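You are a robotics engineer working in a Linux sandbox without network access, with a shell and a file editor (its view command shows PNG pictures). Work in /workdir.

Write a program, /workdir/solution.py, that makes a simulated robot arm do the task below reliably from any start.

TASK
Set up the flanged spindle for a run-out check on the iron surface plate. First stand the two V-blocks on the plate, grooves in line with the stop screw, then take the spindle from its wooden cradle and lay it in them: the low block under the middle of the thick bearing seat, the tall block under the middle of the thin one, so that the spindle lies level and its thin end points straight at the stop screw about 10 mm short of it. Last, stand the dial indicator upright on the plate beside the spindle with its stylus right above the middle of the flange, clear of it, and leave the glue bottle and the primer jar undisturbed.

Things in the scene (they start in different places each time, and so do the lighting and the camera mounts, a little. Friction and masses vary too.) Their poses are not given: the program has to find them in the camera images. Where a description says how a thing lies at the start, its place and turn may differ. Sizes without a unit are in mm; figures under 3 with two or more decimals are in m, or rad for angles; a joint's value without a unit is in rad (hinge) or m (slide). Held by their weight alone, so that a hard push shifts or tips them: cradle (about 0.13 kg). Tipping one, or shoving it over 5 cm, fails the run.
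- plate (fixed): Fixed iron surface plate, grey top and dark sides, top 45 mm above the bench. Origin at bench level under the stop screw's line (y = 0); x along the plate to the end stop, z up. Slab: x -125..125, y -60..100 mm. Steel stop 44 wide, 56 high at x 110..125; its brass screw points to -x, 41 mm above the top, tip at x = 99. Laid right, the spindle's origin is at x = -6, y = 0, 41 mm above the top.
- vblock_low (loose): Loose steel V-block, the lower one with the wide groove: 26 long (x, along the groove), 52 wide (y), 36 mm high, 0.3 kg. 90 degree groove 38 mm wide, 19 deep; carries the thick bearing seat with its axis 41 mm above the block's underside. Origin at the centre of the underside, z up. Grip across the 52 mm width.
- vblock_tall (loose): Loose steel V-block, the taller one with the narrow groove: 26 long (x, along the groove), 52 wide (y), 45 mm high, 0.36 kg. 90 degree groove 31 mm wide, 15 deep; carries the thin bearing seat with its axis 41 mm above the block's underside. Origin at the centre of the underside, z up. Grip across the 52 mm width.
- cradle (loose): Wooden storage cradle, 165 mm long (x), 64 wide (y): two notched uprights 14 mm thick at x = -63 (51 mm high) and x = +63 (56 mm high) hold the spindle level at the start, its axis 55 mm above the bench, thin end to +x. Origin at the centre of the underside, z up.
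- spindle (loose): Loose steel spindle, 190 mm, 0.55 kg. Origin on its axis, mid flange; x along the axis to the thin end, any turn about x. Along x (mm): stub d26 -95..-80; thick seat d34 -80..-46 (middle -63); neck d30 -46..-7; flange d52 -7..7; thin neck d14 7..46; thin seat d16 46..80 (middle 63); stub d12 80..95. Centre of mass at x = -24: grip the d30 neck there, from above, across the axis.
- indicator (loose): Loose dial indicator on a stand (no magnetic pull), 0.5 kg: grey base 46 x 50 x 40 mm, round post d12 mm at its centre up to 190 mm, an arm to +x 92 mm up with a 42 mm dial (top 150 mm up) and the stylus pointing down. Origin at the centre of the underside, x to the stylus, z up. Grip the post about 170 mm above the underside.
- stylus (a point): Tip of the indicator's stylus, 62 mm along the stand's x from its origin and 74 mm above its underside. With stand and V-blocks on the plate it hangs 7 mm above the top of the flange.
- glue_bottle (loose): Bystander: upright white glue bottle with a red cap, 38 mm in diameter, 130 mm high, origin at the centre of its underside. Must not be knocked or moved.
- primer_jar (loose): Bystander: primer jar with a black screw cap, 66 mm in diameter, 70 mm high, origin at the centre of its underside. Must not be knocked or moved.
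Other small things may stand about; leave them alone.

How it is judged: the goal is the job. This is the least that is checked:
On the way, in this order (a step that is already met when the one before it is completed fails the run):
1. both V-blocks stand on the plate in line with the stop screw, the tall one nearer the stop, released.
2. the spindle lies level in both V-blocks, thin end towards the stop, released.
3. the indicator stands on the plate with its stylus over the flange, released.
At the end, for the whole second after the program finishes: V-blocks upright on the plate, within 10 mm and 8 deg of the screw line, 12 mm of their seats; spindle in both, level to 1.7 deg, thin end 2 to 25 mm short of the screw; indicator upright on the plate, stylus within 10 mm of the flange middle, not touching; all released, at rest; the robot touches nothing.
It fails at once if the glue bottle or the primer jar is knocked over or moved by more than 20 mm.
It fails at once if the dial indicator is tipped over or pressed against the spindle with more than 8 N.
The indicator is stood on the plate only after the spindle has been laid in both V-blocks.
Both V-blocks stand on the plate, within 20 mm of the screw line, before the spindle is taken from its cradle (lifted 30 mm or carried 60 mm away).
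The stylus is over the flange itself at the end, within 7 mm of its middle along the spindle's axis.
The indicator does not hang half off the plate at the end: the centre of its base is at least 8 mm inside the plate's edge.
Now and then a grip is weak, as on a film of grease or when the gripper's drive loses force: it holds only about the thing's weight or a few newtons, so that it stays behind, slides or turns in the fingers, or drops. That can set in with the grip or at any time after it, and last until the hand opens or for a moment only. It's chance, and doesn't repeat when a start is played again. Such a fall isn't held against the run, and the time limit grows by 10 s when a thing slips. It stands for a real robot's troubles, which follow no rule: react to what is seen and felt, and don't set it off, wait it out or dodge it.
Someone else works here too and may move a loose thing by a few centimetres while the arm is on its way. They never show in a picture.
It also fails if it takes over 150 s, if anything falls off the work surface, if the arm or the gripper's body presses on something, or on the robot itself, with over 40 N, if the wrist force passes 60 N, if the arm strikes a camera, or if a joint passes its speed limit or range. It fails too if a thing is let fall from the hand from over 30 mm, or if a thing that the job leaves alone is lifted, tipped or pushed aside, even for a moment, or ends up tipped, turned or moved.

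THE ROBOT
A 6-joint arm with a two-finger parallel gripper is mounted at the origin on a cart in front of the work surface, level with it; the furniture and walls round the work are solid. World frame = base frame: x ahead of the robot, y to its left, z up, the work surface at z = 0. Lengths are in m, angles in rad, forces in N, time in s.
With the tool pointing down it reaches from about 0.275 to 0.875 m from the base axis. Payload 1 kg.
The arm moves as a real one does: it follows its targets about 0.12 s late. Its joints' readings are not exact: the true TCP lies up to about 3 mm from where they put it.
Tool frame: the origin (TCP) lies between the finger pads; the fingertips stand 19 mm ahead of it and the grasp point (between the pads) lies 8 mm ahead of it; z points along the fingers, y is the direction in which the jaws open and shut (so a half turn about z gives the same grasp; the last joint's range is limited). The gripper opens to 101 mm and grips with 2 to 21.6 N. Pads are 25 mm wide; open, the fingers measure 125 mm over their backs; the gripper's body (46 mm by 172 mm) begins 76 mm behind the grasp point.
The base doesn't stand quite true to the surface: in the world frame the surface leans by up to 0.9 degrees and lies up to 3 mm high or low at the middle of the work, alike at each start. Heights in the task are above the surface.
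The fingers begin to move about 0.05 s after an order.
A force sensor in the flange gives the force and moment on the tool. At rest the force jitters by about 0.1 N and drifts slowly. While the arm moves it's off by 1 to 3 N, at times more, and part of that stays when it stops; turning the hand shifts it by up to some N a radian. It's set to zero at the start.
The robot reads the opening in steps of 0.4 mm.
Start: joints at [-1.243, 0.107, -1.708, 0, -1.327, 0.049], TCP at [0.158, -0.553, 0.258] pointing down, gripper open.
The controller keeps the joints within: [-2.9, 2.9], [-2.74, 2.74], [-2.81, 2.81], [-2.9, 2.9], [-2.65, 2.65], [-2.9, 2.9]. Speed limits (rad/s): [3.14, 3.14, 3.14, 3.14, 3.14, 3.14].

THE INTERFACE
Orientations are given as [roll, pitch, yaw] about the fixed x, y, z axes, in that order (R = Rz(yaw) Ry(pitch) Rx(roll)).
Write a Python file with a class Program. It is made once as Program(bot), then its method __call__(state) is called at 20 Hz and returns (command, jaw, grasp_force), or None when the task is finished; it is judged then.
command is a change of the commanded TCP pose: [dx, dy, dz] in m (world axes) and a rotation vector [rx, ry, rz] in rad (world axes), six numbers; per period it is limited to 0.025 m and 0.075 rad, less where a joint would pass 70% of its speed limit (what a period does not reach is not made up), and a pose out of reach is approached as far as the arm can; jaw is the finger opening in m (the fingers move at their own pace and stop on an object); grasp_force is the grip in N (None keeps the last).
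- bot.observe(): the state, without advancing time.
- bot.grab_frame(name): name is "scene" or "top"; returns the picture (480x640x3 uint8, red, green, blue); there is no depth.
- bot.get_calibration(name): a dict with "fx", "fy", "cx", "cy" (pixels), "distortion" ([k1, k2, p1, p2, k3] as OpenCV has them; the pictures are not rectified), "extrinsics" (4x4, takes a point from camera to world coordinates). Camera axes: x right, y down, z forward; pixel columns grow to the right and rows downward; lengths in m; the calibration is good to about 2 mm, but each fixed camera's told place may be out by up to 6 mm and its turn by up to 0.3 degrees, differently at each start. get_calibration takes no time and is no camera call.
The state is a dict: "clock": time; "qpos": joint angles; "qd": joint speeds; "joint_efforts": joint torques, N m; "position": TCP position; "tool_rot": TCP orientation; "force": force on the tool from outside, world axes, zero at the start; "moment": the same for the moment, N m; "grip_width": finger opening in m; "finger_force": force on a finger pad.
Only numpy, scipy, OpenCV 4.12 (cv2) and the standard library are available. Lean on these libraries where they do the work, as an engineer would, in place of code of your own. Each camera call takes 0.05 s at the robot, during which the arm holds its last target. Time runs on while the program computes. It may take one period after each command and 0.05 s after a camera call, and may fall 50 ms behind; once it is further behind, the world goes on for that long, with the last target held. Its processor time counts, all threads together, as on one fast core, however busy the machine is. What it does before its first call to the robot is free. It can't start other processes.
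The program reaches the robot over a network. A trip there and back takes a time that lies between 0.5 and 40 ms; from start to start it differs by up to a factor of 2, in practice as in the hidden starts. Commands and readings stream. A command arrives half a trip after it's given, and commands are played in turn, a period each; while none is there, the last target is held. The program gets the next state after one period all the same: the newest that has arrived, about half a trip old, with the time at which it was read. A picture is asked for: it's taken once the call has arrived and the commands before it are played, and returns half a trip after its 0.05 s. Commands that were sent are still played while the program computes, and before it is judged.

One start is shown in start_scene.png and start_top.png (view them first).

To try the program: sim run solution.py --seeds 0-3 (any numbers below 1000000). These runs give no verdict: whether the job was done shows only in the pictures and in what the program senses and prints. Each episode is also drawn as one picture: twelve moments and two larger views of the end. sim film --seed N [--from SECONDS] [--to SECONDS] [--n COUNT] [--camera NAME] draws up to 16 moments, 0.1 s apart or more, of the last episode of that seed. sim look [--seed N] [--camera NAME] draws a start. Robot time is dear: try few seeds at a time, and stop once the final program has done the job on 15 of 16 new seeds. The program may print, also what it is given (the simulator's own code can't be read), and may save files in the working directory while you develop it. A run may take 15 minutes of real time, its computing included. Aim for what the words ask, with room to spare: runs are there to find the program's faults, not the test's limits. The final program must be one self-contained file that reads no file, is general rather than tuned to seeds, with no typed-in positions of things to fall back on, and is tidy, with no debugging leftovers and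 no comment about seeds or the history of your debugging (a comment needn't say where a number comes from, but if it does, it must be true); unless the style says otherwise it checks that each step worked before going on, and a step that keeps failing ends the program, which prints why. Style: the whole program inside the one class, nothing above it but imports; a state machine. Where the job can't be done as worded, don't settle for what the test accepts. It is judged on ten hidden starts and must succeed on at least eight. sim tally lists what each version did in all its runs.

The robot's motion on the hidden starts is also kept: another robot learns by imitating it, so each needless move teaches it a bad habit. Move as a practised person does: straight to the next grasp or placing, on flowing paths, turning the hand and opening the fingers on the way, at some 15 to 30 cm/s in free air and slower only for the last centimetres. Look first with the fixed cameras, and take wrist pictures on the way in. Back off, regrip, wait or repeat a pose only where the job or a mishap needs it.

```bash
cd /workdir; ls -la; sim --help; nproc; python3 -V
```

View /workdir/start_scene.png

View /workdir/start_top.png

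```text
total 732
drwxr-xr-x  3 agent agent   4096 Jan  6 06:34 .
drwxr-xr-x 23 root  root    4096 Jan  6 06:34 ..
drwxr-xr-x  2 agent agent   4096 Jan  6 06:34 pics
-rw-r--r--  1 agent agent 404869 Jan  1  1970 start_scene.png
-rw-r--r--  1 agent agent 328072 Jan  1  1970 start_top.png
usage: sim [-h] {run,look,film,tally} ...

positional arguments:
  {run,look,film,tally}

options:
  -h, --help            show this help message and exit
4
Python 3.13.15
```

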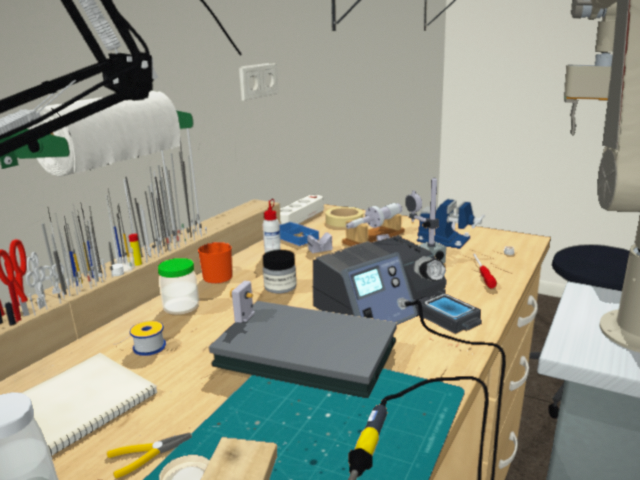

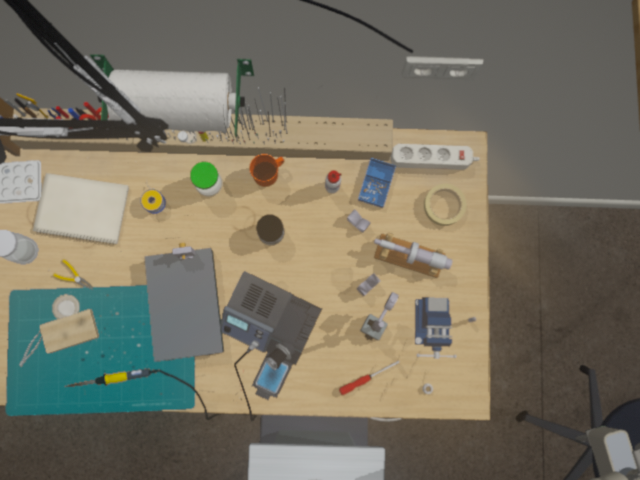

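```bash
cd /workdir; for c in run look film tally; do sim $c --help; done; ls -la pics; for s in 0 1 2 3; do sim look --seed $s; done; ls pics; pip list 2>/dev/null
```

```text
usage: sim run [-h] [--seeds SEEDS] [--film] program

positional arguments:
  program

options:
  -h, --help     show this help message and exit
  --seeds SEEDS
  --film
usage: sim look [-h] [--seed SEED] [--camera CAMERA]

options:
  -h, --help       show this help message and exit
  --seed SEED
  --camera CAMERA
usage: sim film [-h] [--seed SEED] [--from START] [--to STOP] [--n N]
                [--camera CAMERA]

options:
  -h, --help       show this help message and exit
  --seed SEED
  --from START
  --to STOP
  --n N
  --camera CAMERA
usage: sim tally [-h] [program]

positional arguments:
  program

options:
  -h, --help  show this help message and exit
total 8
drwxr-xr-x 2 agent agent 4096 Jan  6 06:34 .
drwxr-xr-x 3 agent agent 4096 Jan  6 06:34 ..
picture: /workdir/pics/look_1.png
picture: /workdir/pics/look_2.png
picture: /workdir/pics/look_3.png
picture: /workdir/pics/look_4.png
look_1.png
look_2.png
look_3.png
look_4.png
```

View /workdir/pics/look_1.png

View /workdir/pics/look_2.png

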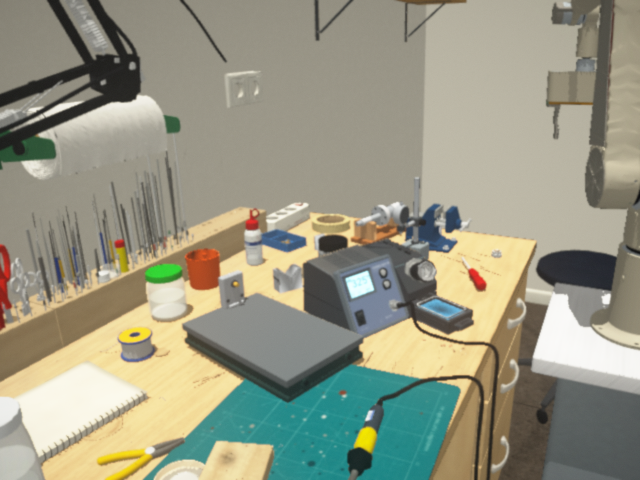

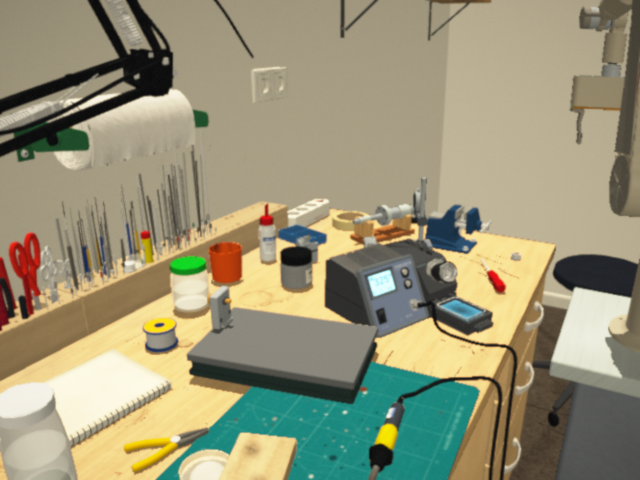

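```bash
cd /workdir; mkdir -p data dev; cat > dev/grab.py <<'E'
import numpy as np, pickle, time, os
class Program:
    def __init__(self, bot):
        d={'state':bot.observe()}
        for n in ('top','scene'):
            d[n+'_cal']=bot.get_calibration(n)
            d[n]=[bot.grab_frame(n) for i in range(4)]
        d['state2']=bot.observe()
        k=len(os.listdir('/workdir/data'))
        pickle.dump(d,open('/workdir/data/g_%d.pkl'%time.time_ns(),'wb'))
        print(d['state'],d['state2']['clock'],d['top_cal'],d['scene_cal'])
    def __call__(self,s):
        return None
E
time sim run dev/grab.py --seeds 0-1; ls -la data pics
```

```text
seed 0: ran (1.77 s)
  peaks (forces smoothed over 0.04 s; joint_speed as a share of its limit): {'wrist_N': 0.37, 'joint_speed': 0.0}
  printed:
    {'clock': 0.0, 'qpos': array([-1.24306408,  0.11614517, -1.70749778,  0.0025711 , -1.32716929,
            0.04900124]), 'qd': array([ 0.00117535,  0.00082968, -0.00502406,  0.00041018, -0.00815135,
           -0.00044379]), 'joint_efforts': array([-2.23153334e-02, -1.62675953e+01,  1.43660381e+01, -6.02188788e-01,
           -3.65704446e-02,  4.75373869e-03]), 'position': array([ 0.15884662, -0.55252297,  0.25208942]), 'tool_rot': array([-3.13955783,  0.00933123, -1.29268754]), 'force': array([0., 0., 0.]), 'moment': array([-3.00795041e-05, -4.23228232e-04,  2.56015159e-04]), 'finger_force': 0.0, 'grip_width': 0.100832} 0.475 {'fx': 659.0293874960054, 'fy': 659.0293874960054, 'cx': 320.30859742914527, 'cy': 243.39483657825602, 'distortion': array([-0.03828619,  0.        ,  0.        ,  0.        ,  0.        ]), 'extrinsics': array([[ 0.00262689, -0.98932717,  0.1456875 ,  0.39372442],
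           [-0.99998858, -0.00201719,  0.00433257,  0.02648419],
           [-0.00399245, -0.14569722, -0.98932117,  1.59236919],
           [ 0.        ,  0.        ,  0.        ,  1.        ]])} {'fx': 549.360890144597, 'fy': 549.360890144597, 'cx': 326.91888196864545, 'cy': 244.81908539165116, 'distortion': array([-0.08657077,  0.        ,  0.        ,  0.        ,  0.        ]), 'extrinsics': array([[-0.88809078, -0.13700812,  0.43877505,  0.08203273],
           [-0.45894147,  0.31793595, -0.82963212,  0.95017677],
           [-0.02583602, -0.9381607 , -0.34523469,  0.46458764],
           [ 0.        ,  0.        ,  0.        ,  1.        ]])}
seed 1: ran (1.78 s)
  peaks (forces smoothed over 0.04 s; joint_speed as a share of its limit): {'wrist_N': 0.37, 'joint_speed': 0.0}
  printed:
    {'clock': 0.0, 'qpos': array([-1.24306181,  0.11614725, -1.70750094,  0.00256884, -1.32716865,
            0.04900724]), 'qd': array([ 1.09593437e-05,  1.65048787e-03, -4.77571765e-03,  1.04088521e-03,
           -4.91122398e-03,  1.02540049e-03]), 'joint_efforts': array([-1.95207461e-02, -1.62844942e+01,  1.43724164e+01, -6.00274973e-01,
           -2.23298494e-02,  1.15997134e-02]), 'position': array([ 0.15884691, -0.55252172,  0.25208665]), 'tool_rot': array([-3.1395603 ,  0.00933573, -1.29269073]), 'force': array([0., 0., 0.]), 'moment': array([0.00490546, 0.00327012, 0.00184843]), 'finger_force': 0.0, 'grip_width': 0.100832} 0.4833 {'fx': 659.0293874960054, 'fy': 659.0293874960054, 'cx': 320.30859742914527, 'cy': 243.39483657825602, 'distortion': array([-0.03828619,  0.        ,  0.        ,  0.        ,  0.        ]), 'extrinsics': array([[-1.91727137e-02, -9.92003017e-01,  1.24749438e-01,
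             3.93496337e-01],
           [-9.99811420e-01,  1.94080597e-02,  6.71391609e-04,
             1.58200951e-02],
           [-3.08716705e-03, -1.24713040e-01, -9.92188050e-01,
             1.58782300e+00],
           [ 0.00000000e+00,  0.00000000e+00,  0.00000000e+00,
             1.00000000e+00]])} {'fx': 549.360890144597, 'fy': 549.360890144597, 'cx': 326.91888196864545, 'cy': 244.81908539165116, 'distortion': array([-0.08657077,  0.        ,  0.        ,  0.        ,  0.        ]), 'extrinsics': array([[-0.87102112, -0.16704316,  0.46197272,  0.09820643],
           [-0.4912006 ,  0.30887917, -0.81444191,  0.96854568],
           [-0.0066468 , -0.93631738, -0.35109198,  0.46734916],
           [ 0.        ,  0.        ,  0.        ,  1.        ]])}
2 run
data:
total 14416
drwxr-xr-x 2 agent agent    4096 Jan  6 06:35 .
drwxr-xr-x 5 agent agent    4096 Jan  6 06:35 ..
-rw-r--r-- 1 agent agent 7375086 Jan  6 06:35 g_1799217323852670198.pkl
-rw-r--r-- 1 agent agent 7375086 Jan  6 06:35 g_1799217323941311552.pkl

pics:
total 1600
drwxr-xr-x 2 agent agent   4096 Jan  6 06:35 .
drwxr-xr-x 5 agent agent   4096 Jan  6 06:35 ..
-rw-r--r-- 1 agent agent 397663 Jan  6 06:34 look_1.png
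-rw-r--r-- 1 agent agent 404907 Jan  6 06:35 look_2.png
-rw-r--r-- 1 agent agent 410776 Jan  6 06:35 look_3.png
-rw-r--r-- 1 agent agent 407547 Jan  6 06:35 look_4.png

real	0m5.818s
user	0m0.021s
sys	0m0.012s
```

```bash
cd /workdir; rm data/*; cat > dev/grab.py <<'E'
import numpy as np, pickle, time, os
class Program:
    def __init__(self, bot):
        d={'state':bot.observe()}
        for n in ('top','scene'):
            d[n+'_cal']=bot.get_calibration(n)
            d[n]=[bot.grab_frame(n) for i in range(2)]
        f='/workdir/data/g_%d.pkl'%time.time_ns()
        pickle.dump(d,open(f,'wb'))
        print('FILE',f)
    def __call__(self,s):
        return None
E
cat > dev/ren.py <<'E'
import sys,re,os
seed=None
for l in sys.stdin:
    m=re.match(r'seed (\d+)',l)
    if m: seed=int(m.group(1))
    m=re.search(r'FILE (\S+)',l)
    if m: os.rename(m.group(1),'/workdir/data/%s%d.pkl'%(sys.argv[1],seed))
    else: print(l,end='')
E
sim run dev/grab.py --seeds 0-23 | python3 dev/ren.py s | tail -3; ls data
cat > dev/mont.py <<'E'
import pickle,cv2,numpy as np,sys
def L(s): return pickle.load(open(f'/workdir/data/s{s}.pkl','rb'))
a=int(sys.argv[1])
ims=[cv2.resize(L(s)['top'][0][130:430,110:510,::-1],None,fx=2,fy=2,interpolation=cv2.INTER_CUBIC) for s in range(a,a+4)]
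cv2.imwrite('/workdir/pics/m%d.png'%a,np.vstack([np.hstack(ims[:2]),np.hstack(ims[2:])]))
E
for a in 0 4 8 12 16 20; do python3 dev/mont.py $a; done
```

View /workdir/pics/m0.png

View /workdir/pics/m4.png

```text
  peaks (forces smoothed over 0.04 s; joint_speed as a share of its limit): {'wrist_N': 0.37, 'joint_speed': 0.0}
  printed:
24 run
s0.pkl
s1.pkl
s10.pkl
s11.pkl
s12.pkl
s13.pkl
s14.pkl
s15.pkl
s16.pkl
s17.pkl
s18.pkl
s19.pkl
s2.pkl
s20.pkl
s21.pkl
s22.pkl
s23.pkl
s3.pkl
s4.pkl
s5.pkl
s6.pkl
s7.pkl
s8.pkl
s9.pkl
```

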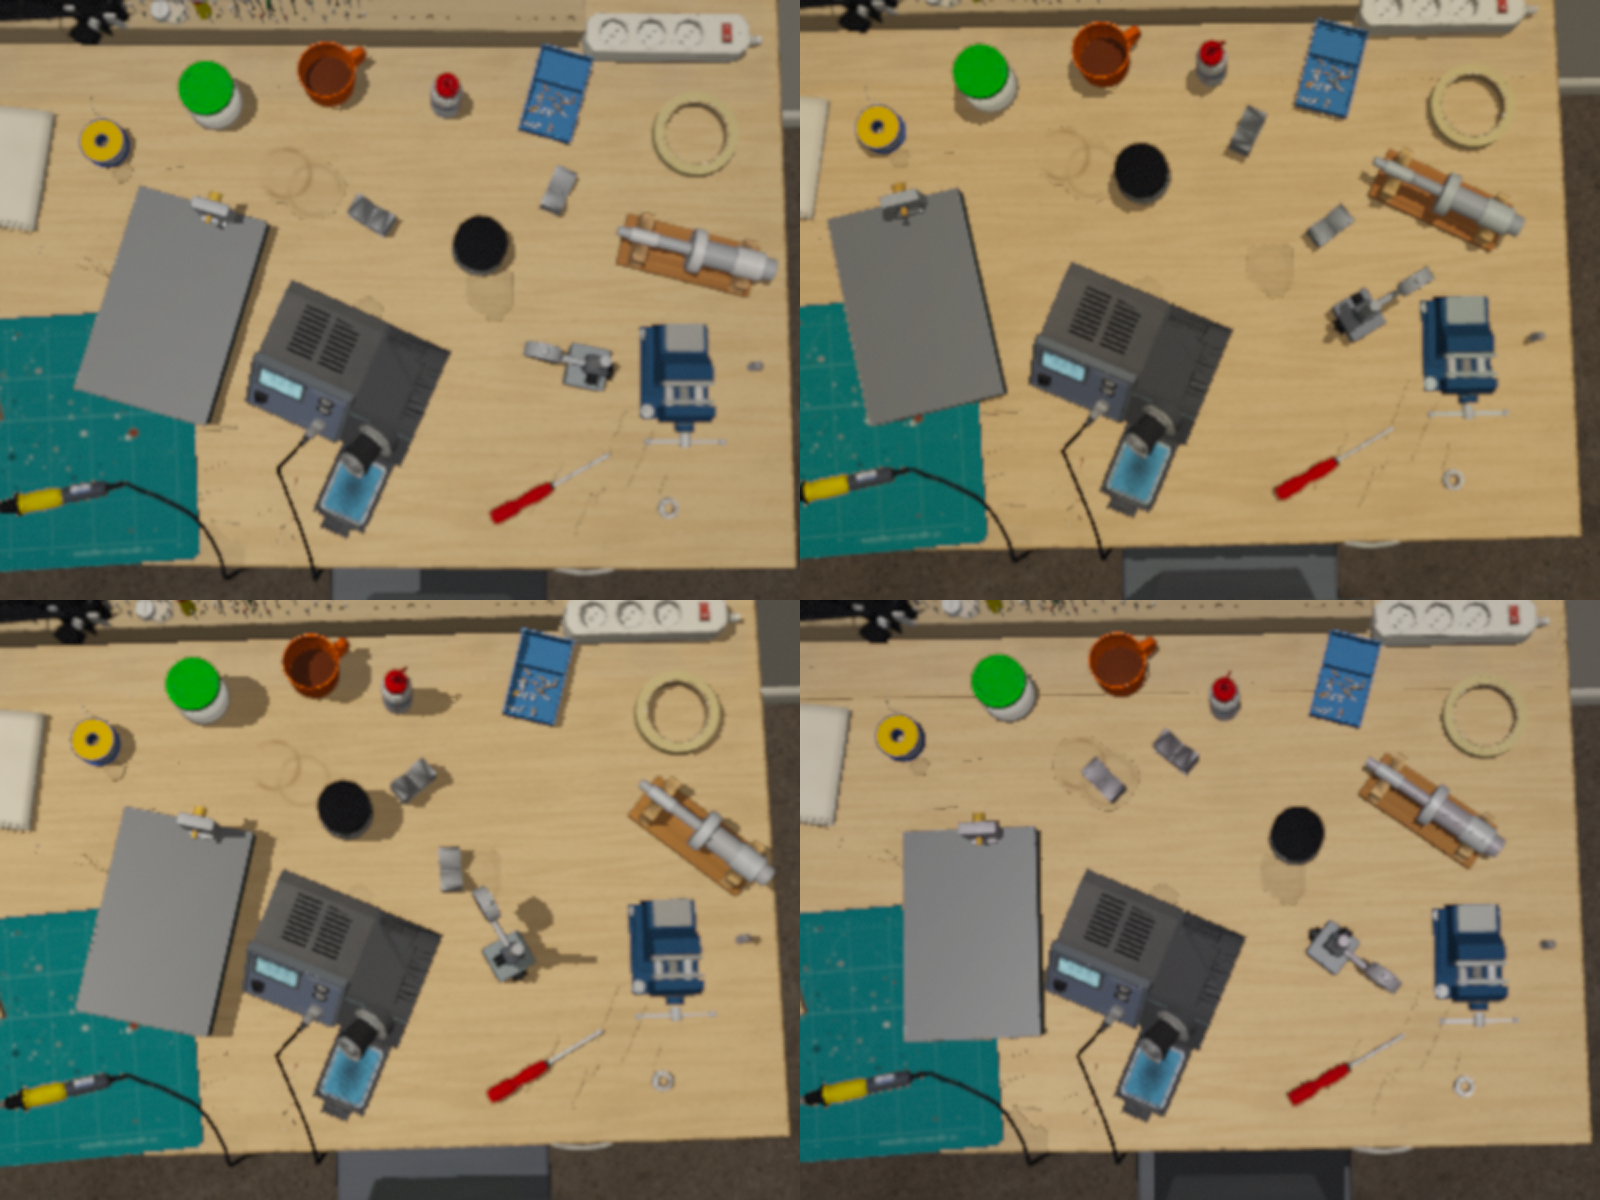

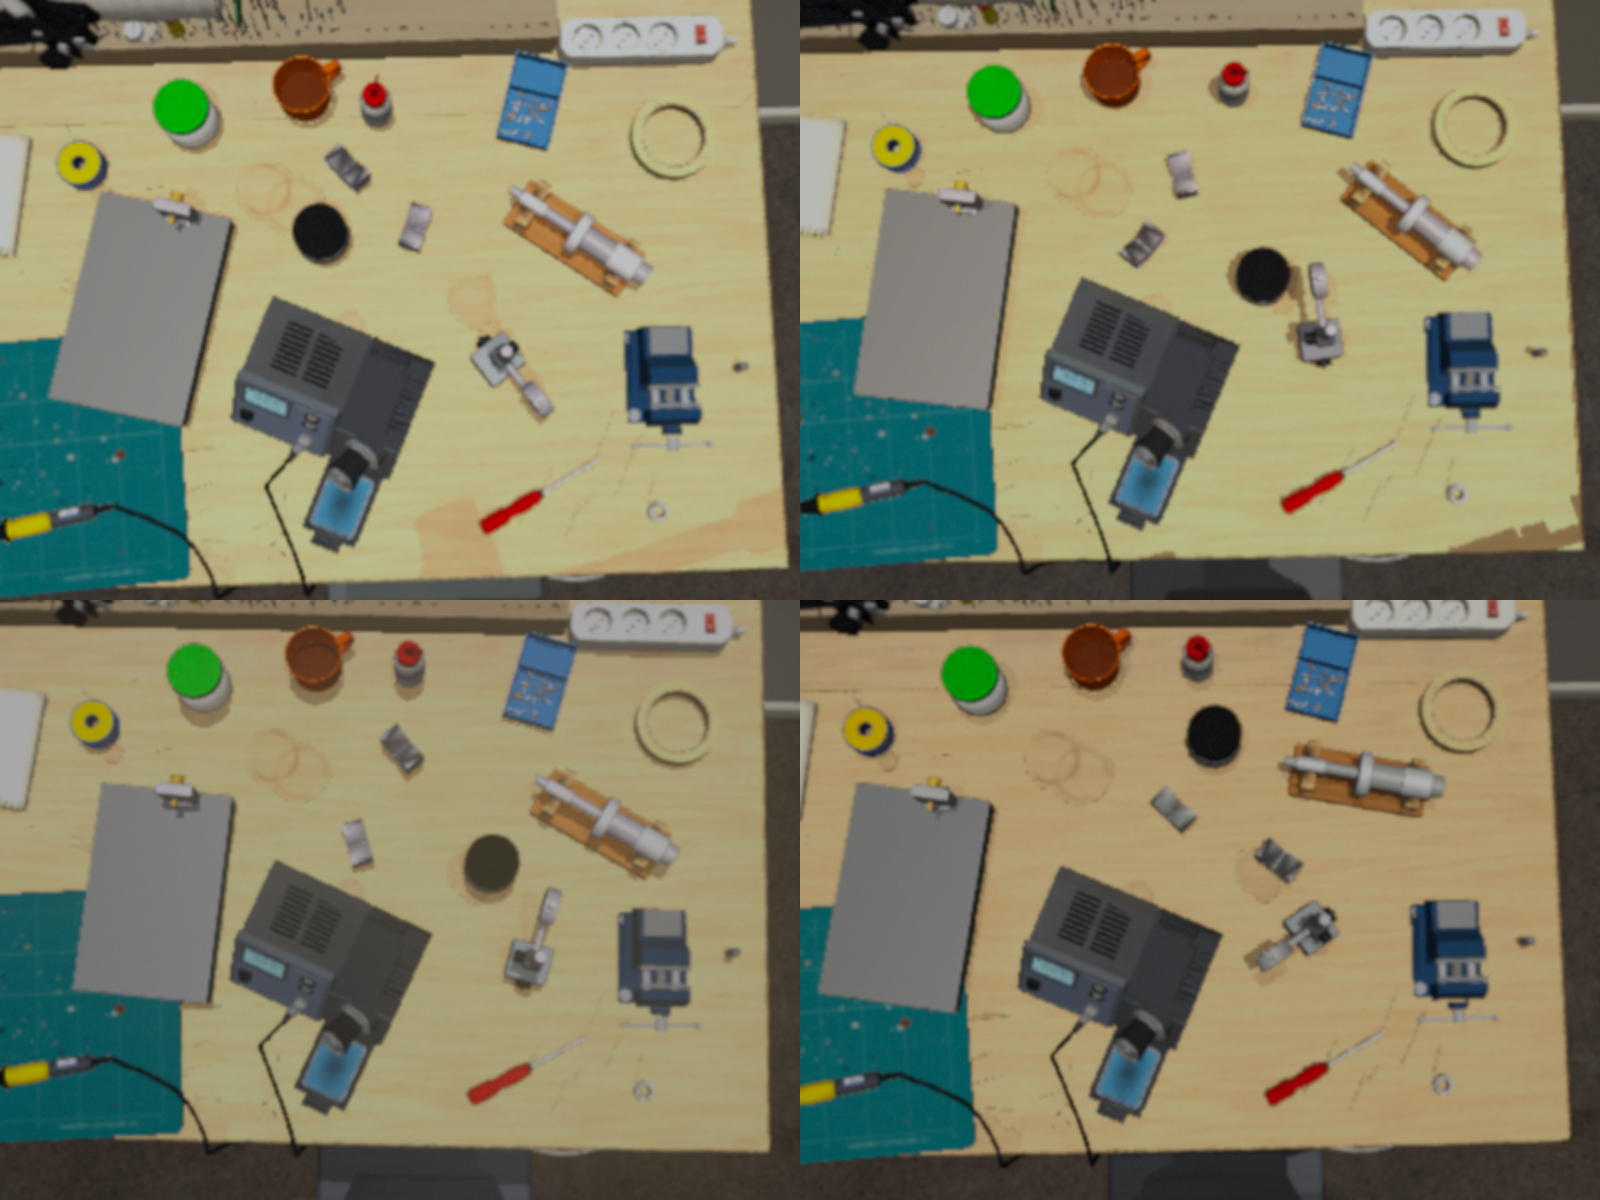

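View /workdir/pics/m8.png

View /workdir/pics/m12.png

View /workdir/pics/m16.png

```bash
cd /workdir; python3 - <<'E'
import pickle,cv2,numpy as np
def L(s): return pickle.load(open(f'/workdir/data/s{s}.pkl','rb'))
ims=[cv2.resize(L(s)['scene'][0][160:410,170:520,::-1],None,fx=2.3,fy=2.3,interpolation=cv2.INTER_CUBIC) for s in (0,2,5,7)]
cv2.imwrite('pics/a.png',np.vstack([np.hstack(ims[:2]),np.hstack(ims[2:])]))
cv2.imwrite('pics/b.png',cv2.resize(L(2)['top'][0][190:340,270:510,::-1],None,fx=7,fy=7,interpolation=cv2.INTER_CUBIC))
for s in range(24):
    d=L(s); 
    print(s,[np.std(d[n][0].astype(float)-d[n][1]).round(2) for n in('top','scene')], d['top_cal']['extrinsics'][:3,3].round(3),d['scene_cal']['extrinsics'][:3,3].round(3),d['top_cal']['fx'])
E
```

View /workdir/pics/a.png

View /workdir/pics/b.png

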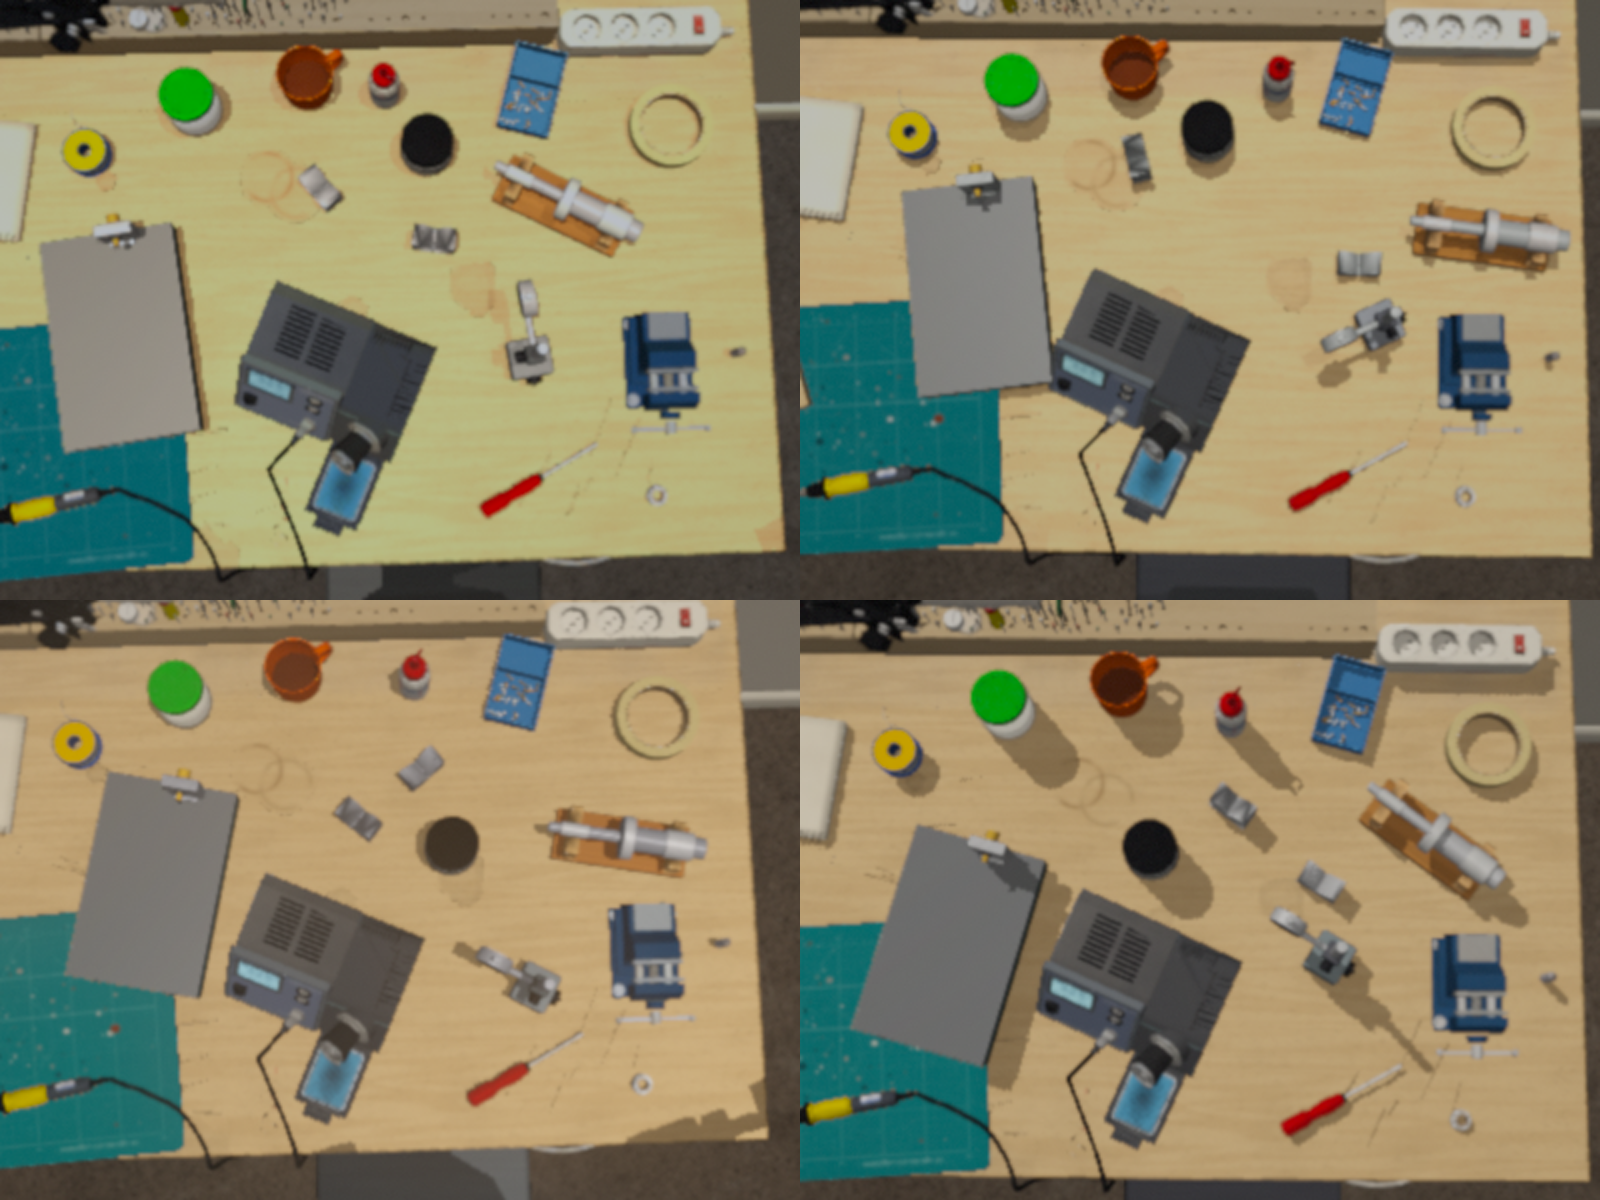

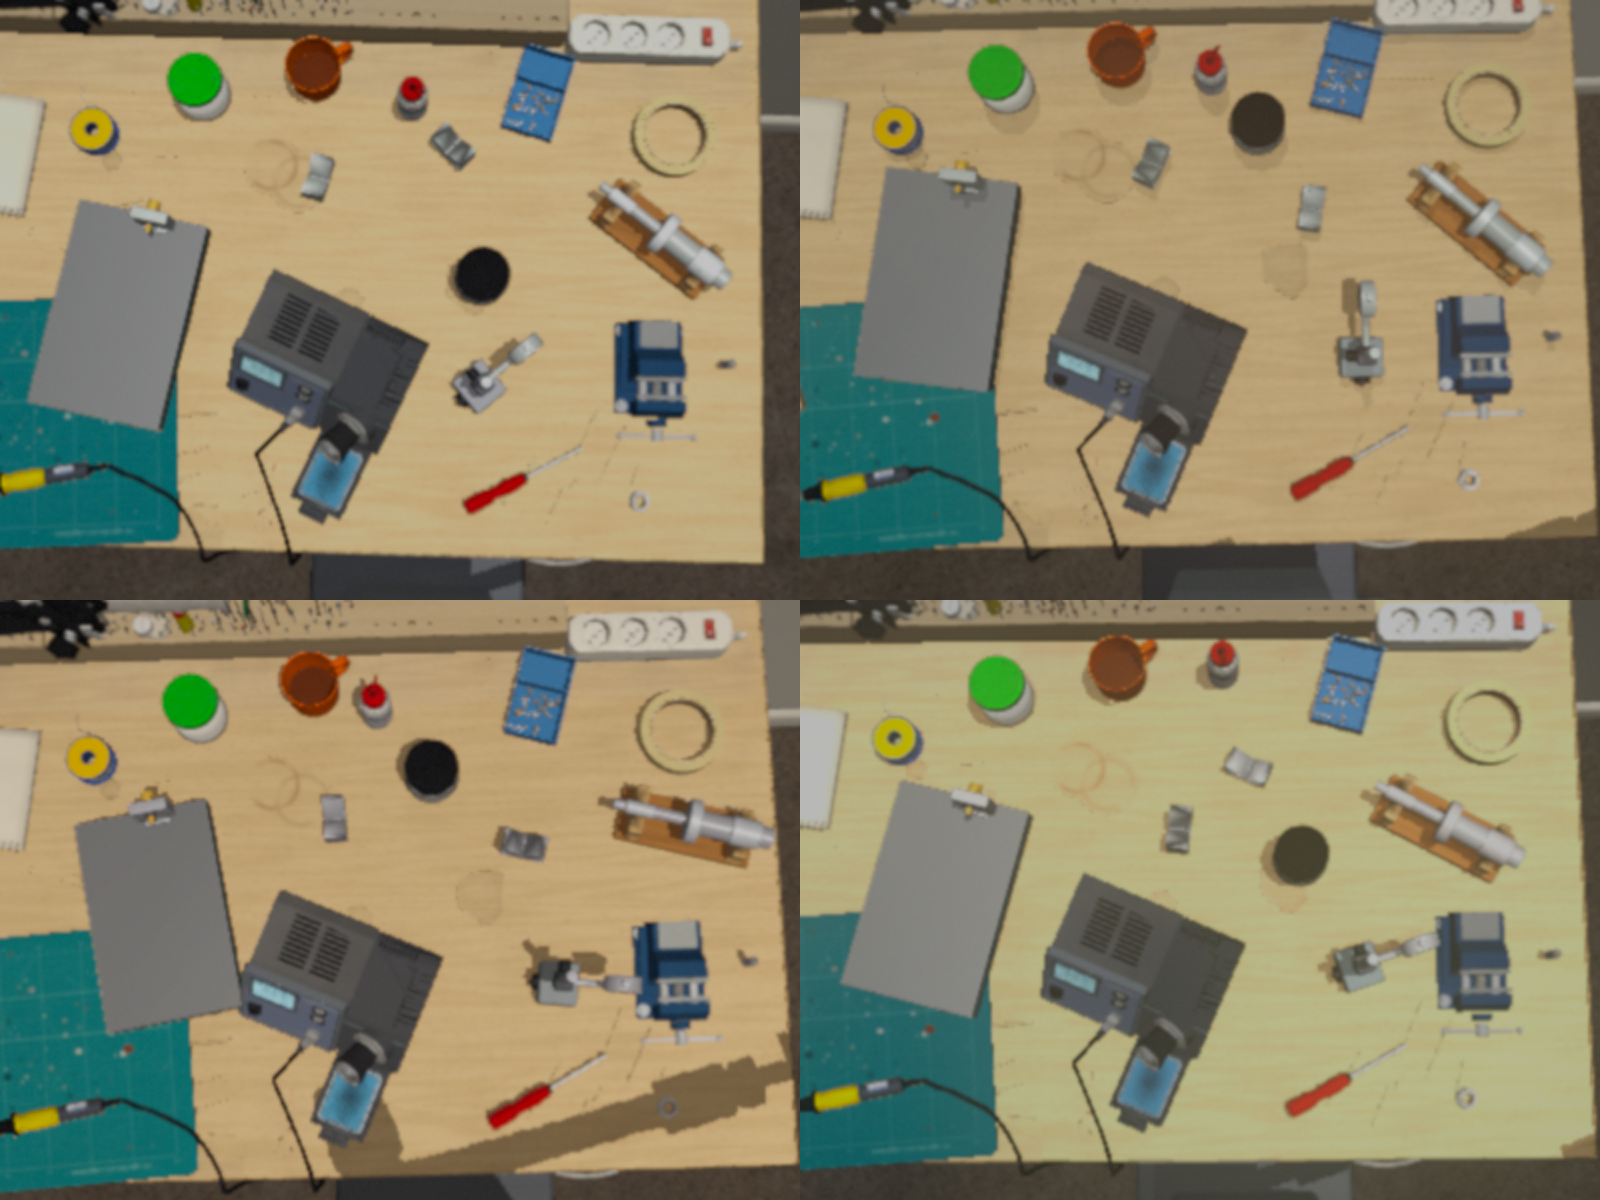

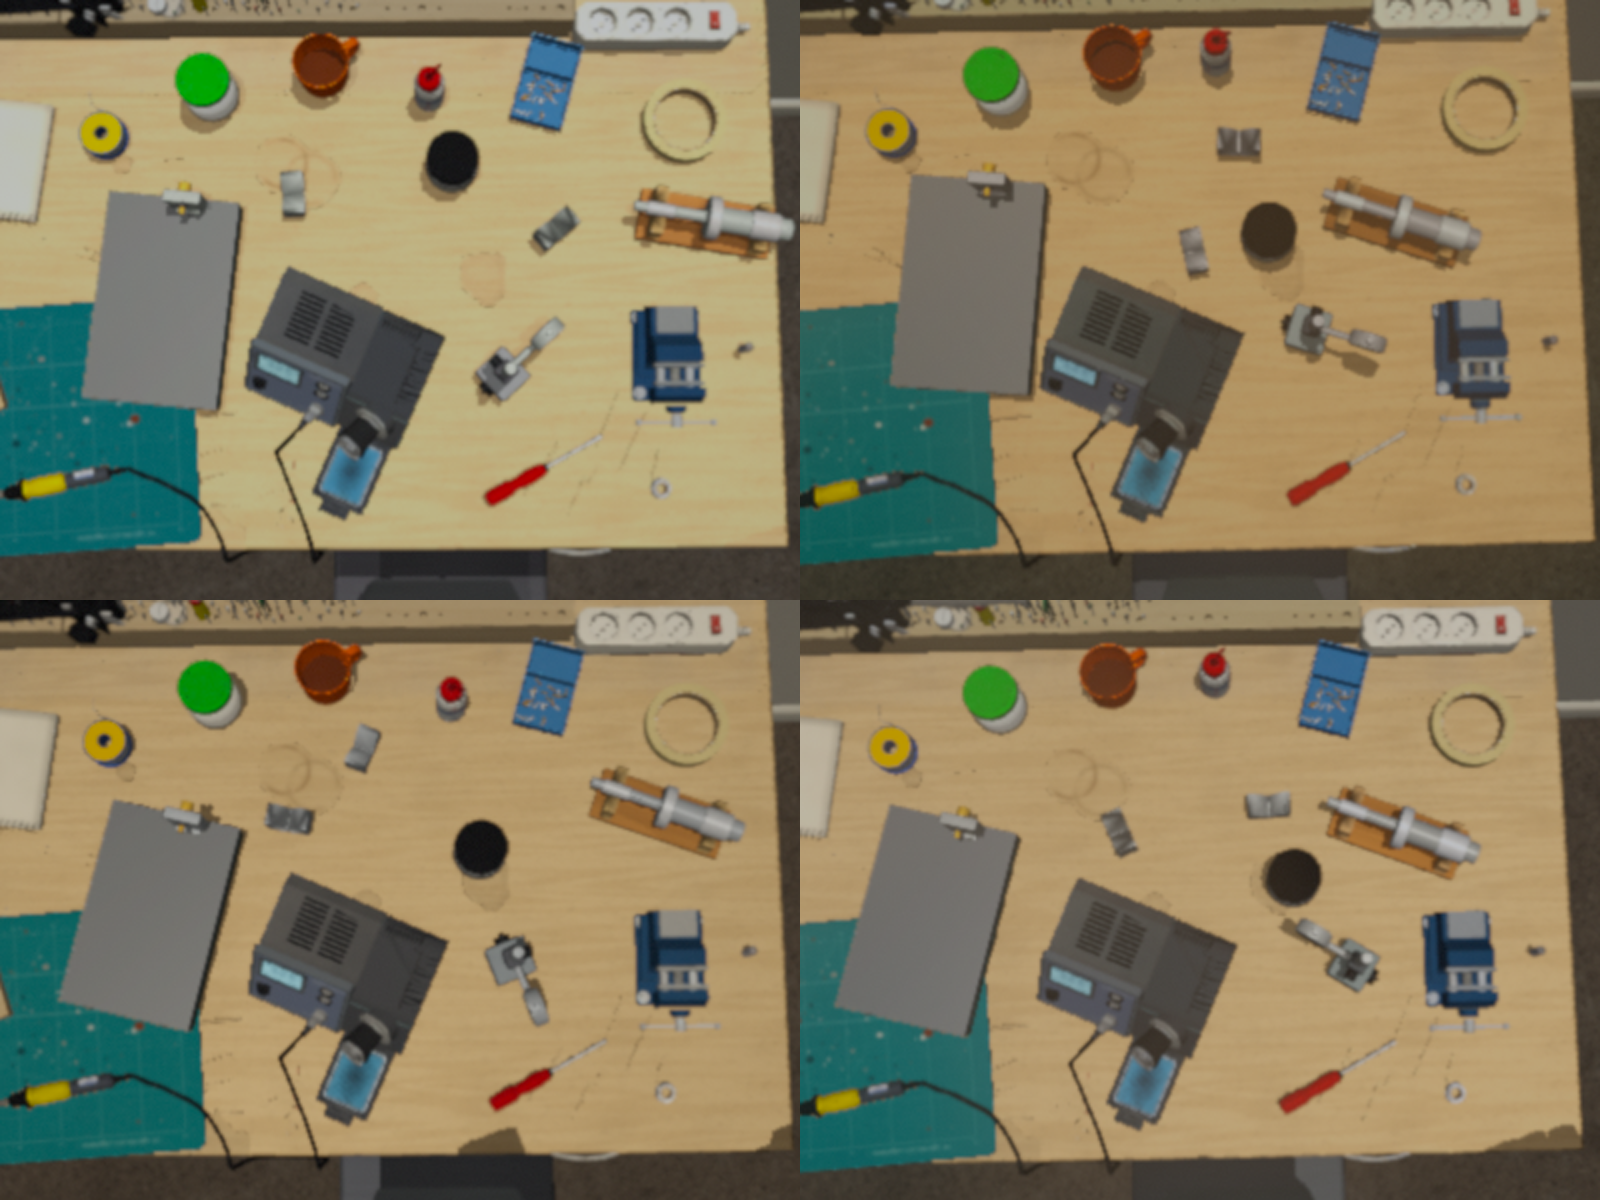

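```text
0 [np.float64(0.86), np.float64(1.24)] [0.394 0.026 1.592] [0.082 0.95  0.465] 659.0293874960054
1 [np.float64(0.89), np.float64(1.23)] [0.393 0.016 1.588] [0.098 0.969 0.467] 659.0293874960054
2 [np.float64(0.9), np.float64(1.29)] [0.38  0.008 1.617] [0.077 0.95  0.473] 659.0293874960054
3 [np.float64(0.9), np.float64(1.22)] [0.395 0.008 1.612] [0.087 0.961 0.478] 659.0293874960054
4 [np.float64(0.91), np.float64(1.25)] [0.396 0.014 1.584] [0.093 0.972 0.489] 659.0293874960054
5 [np.float64(0.93), np.float64(1.27)] [0.37  0.014 1.614] [0.089 0.978 0.466] 659.0293874960054
6 [np.float64(0.94), np.float64(1.2)] [ 0.378 -0.005  1.615] [0.1   0.978 0.49 ] 659.0293874960054
7 [np.float64(0.97), np.float64(1.19)] [0.395 0.025 1.585] [0.068 0.957 0.462] 659.0293874960054
8 [np.float64(0.9), np.float64(1.19)] [0.369 0.021 1.606] [0.067 0.97  0.485] 659.0293874960054
9 [np.float64(0.92), np.float64(1.3)] [0.368 0.009 1.612] [0.079 0.982 0.465] 659.0293874960054
10 [np.float64(0.83), np.float64(1.18)] [0.383 0.01  1.618] [0.069 0.971 0.464] 659.0293874960054
11 [np.float64(0.89), np.float64(1.32)] [0.371 0.013 1.586] [0.069 0.974 0.486] 659.0293874960054
12 [np.float64(0.92), np.float64(1.26)] [0.375 0.006 1.617] [0.098 0.965 0.48 ] 659.0293874960054
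13 [np.float64(0.82), np.float64(1.24)] [0.394 0.    1.594] [0.086 0.968 0.467] 659.0293874960054
14 [np.float64(0.84), np.float64(1.22)] [0.37  0.01  1.586] [0.088 0.966 0.463] 659.0293874960054
15 [np.float64(0.82), np.float64(1.24)] [ 3.740e-01 -1.000e-03  1.585e+00] [0.063 0.963 0.462] 659.0293874960054
16 [np.float64(0.92), np.float64(1.23)] [0.368 0.009 1.617] [0.079 0.945 0.482] 659.0293874960054
17 [np.float64(0.88), np.float64(1.3)] [0.391 0.022 1.583] [0.09  0.957 0.469] 659.0293874960054
18 [np.float64(0.91), np.float64(1.23)] [0.365 0.002 1.611] [0.089 0.963 0.485] 659.0293874960054
19 [np.float64(0.86), np.float64(1.29)] [0.375 0.005 1.614] [0.087 0.945 0.481] 659.0293874960054
20 [np.float64(0.9), np.float64(1.24)] [0.4   0.021 1.612] [0.071 0.958 0.463] 659.0293874960054
21 [np.float64(0.85), np.float64(1.26)] [0.393 0.003 1.622] [0.079 0.961 0.5  ] 659.0293874960054
22 [np.float64(0.9), np.float64(1.18)] [0.396 0.006 1.622] [0.063 0.975 0.473] 659.0293874960054
23 [np.float64(0.92), np.float64(1.35)] [0.377 0.015 1.615] [0.078 0.945 0.47 ] 659.0293874960054
```

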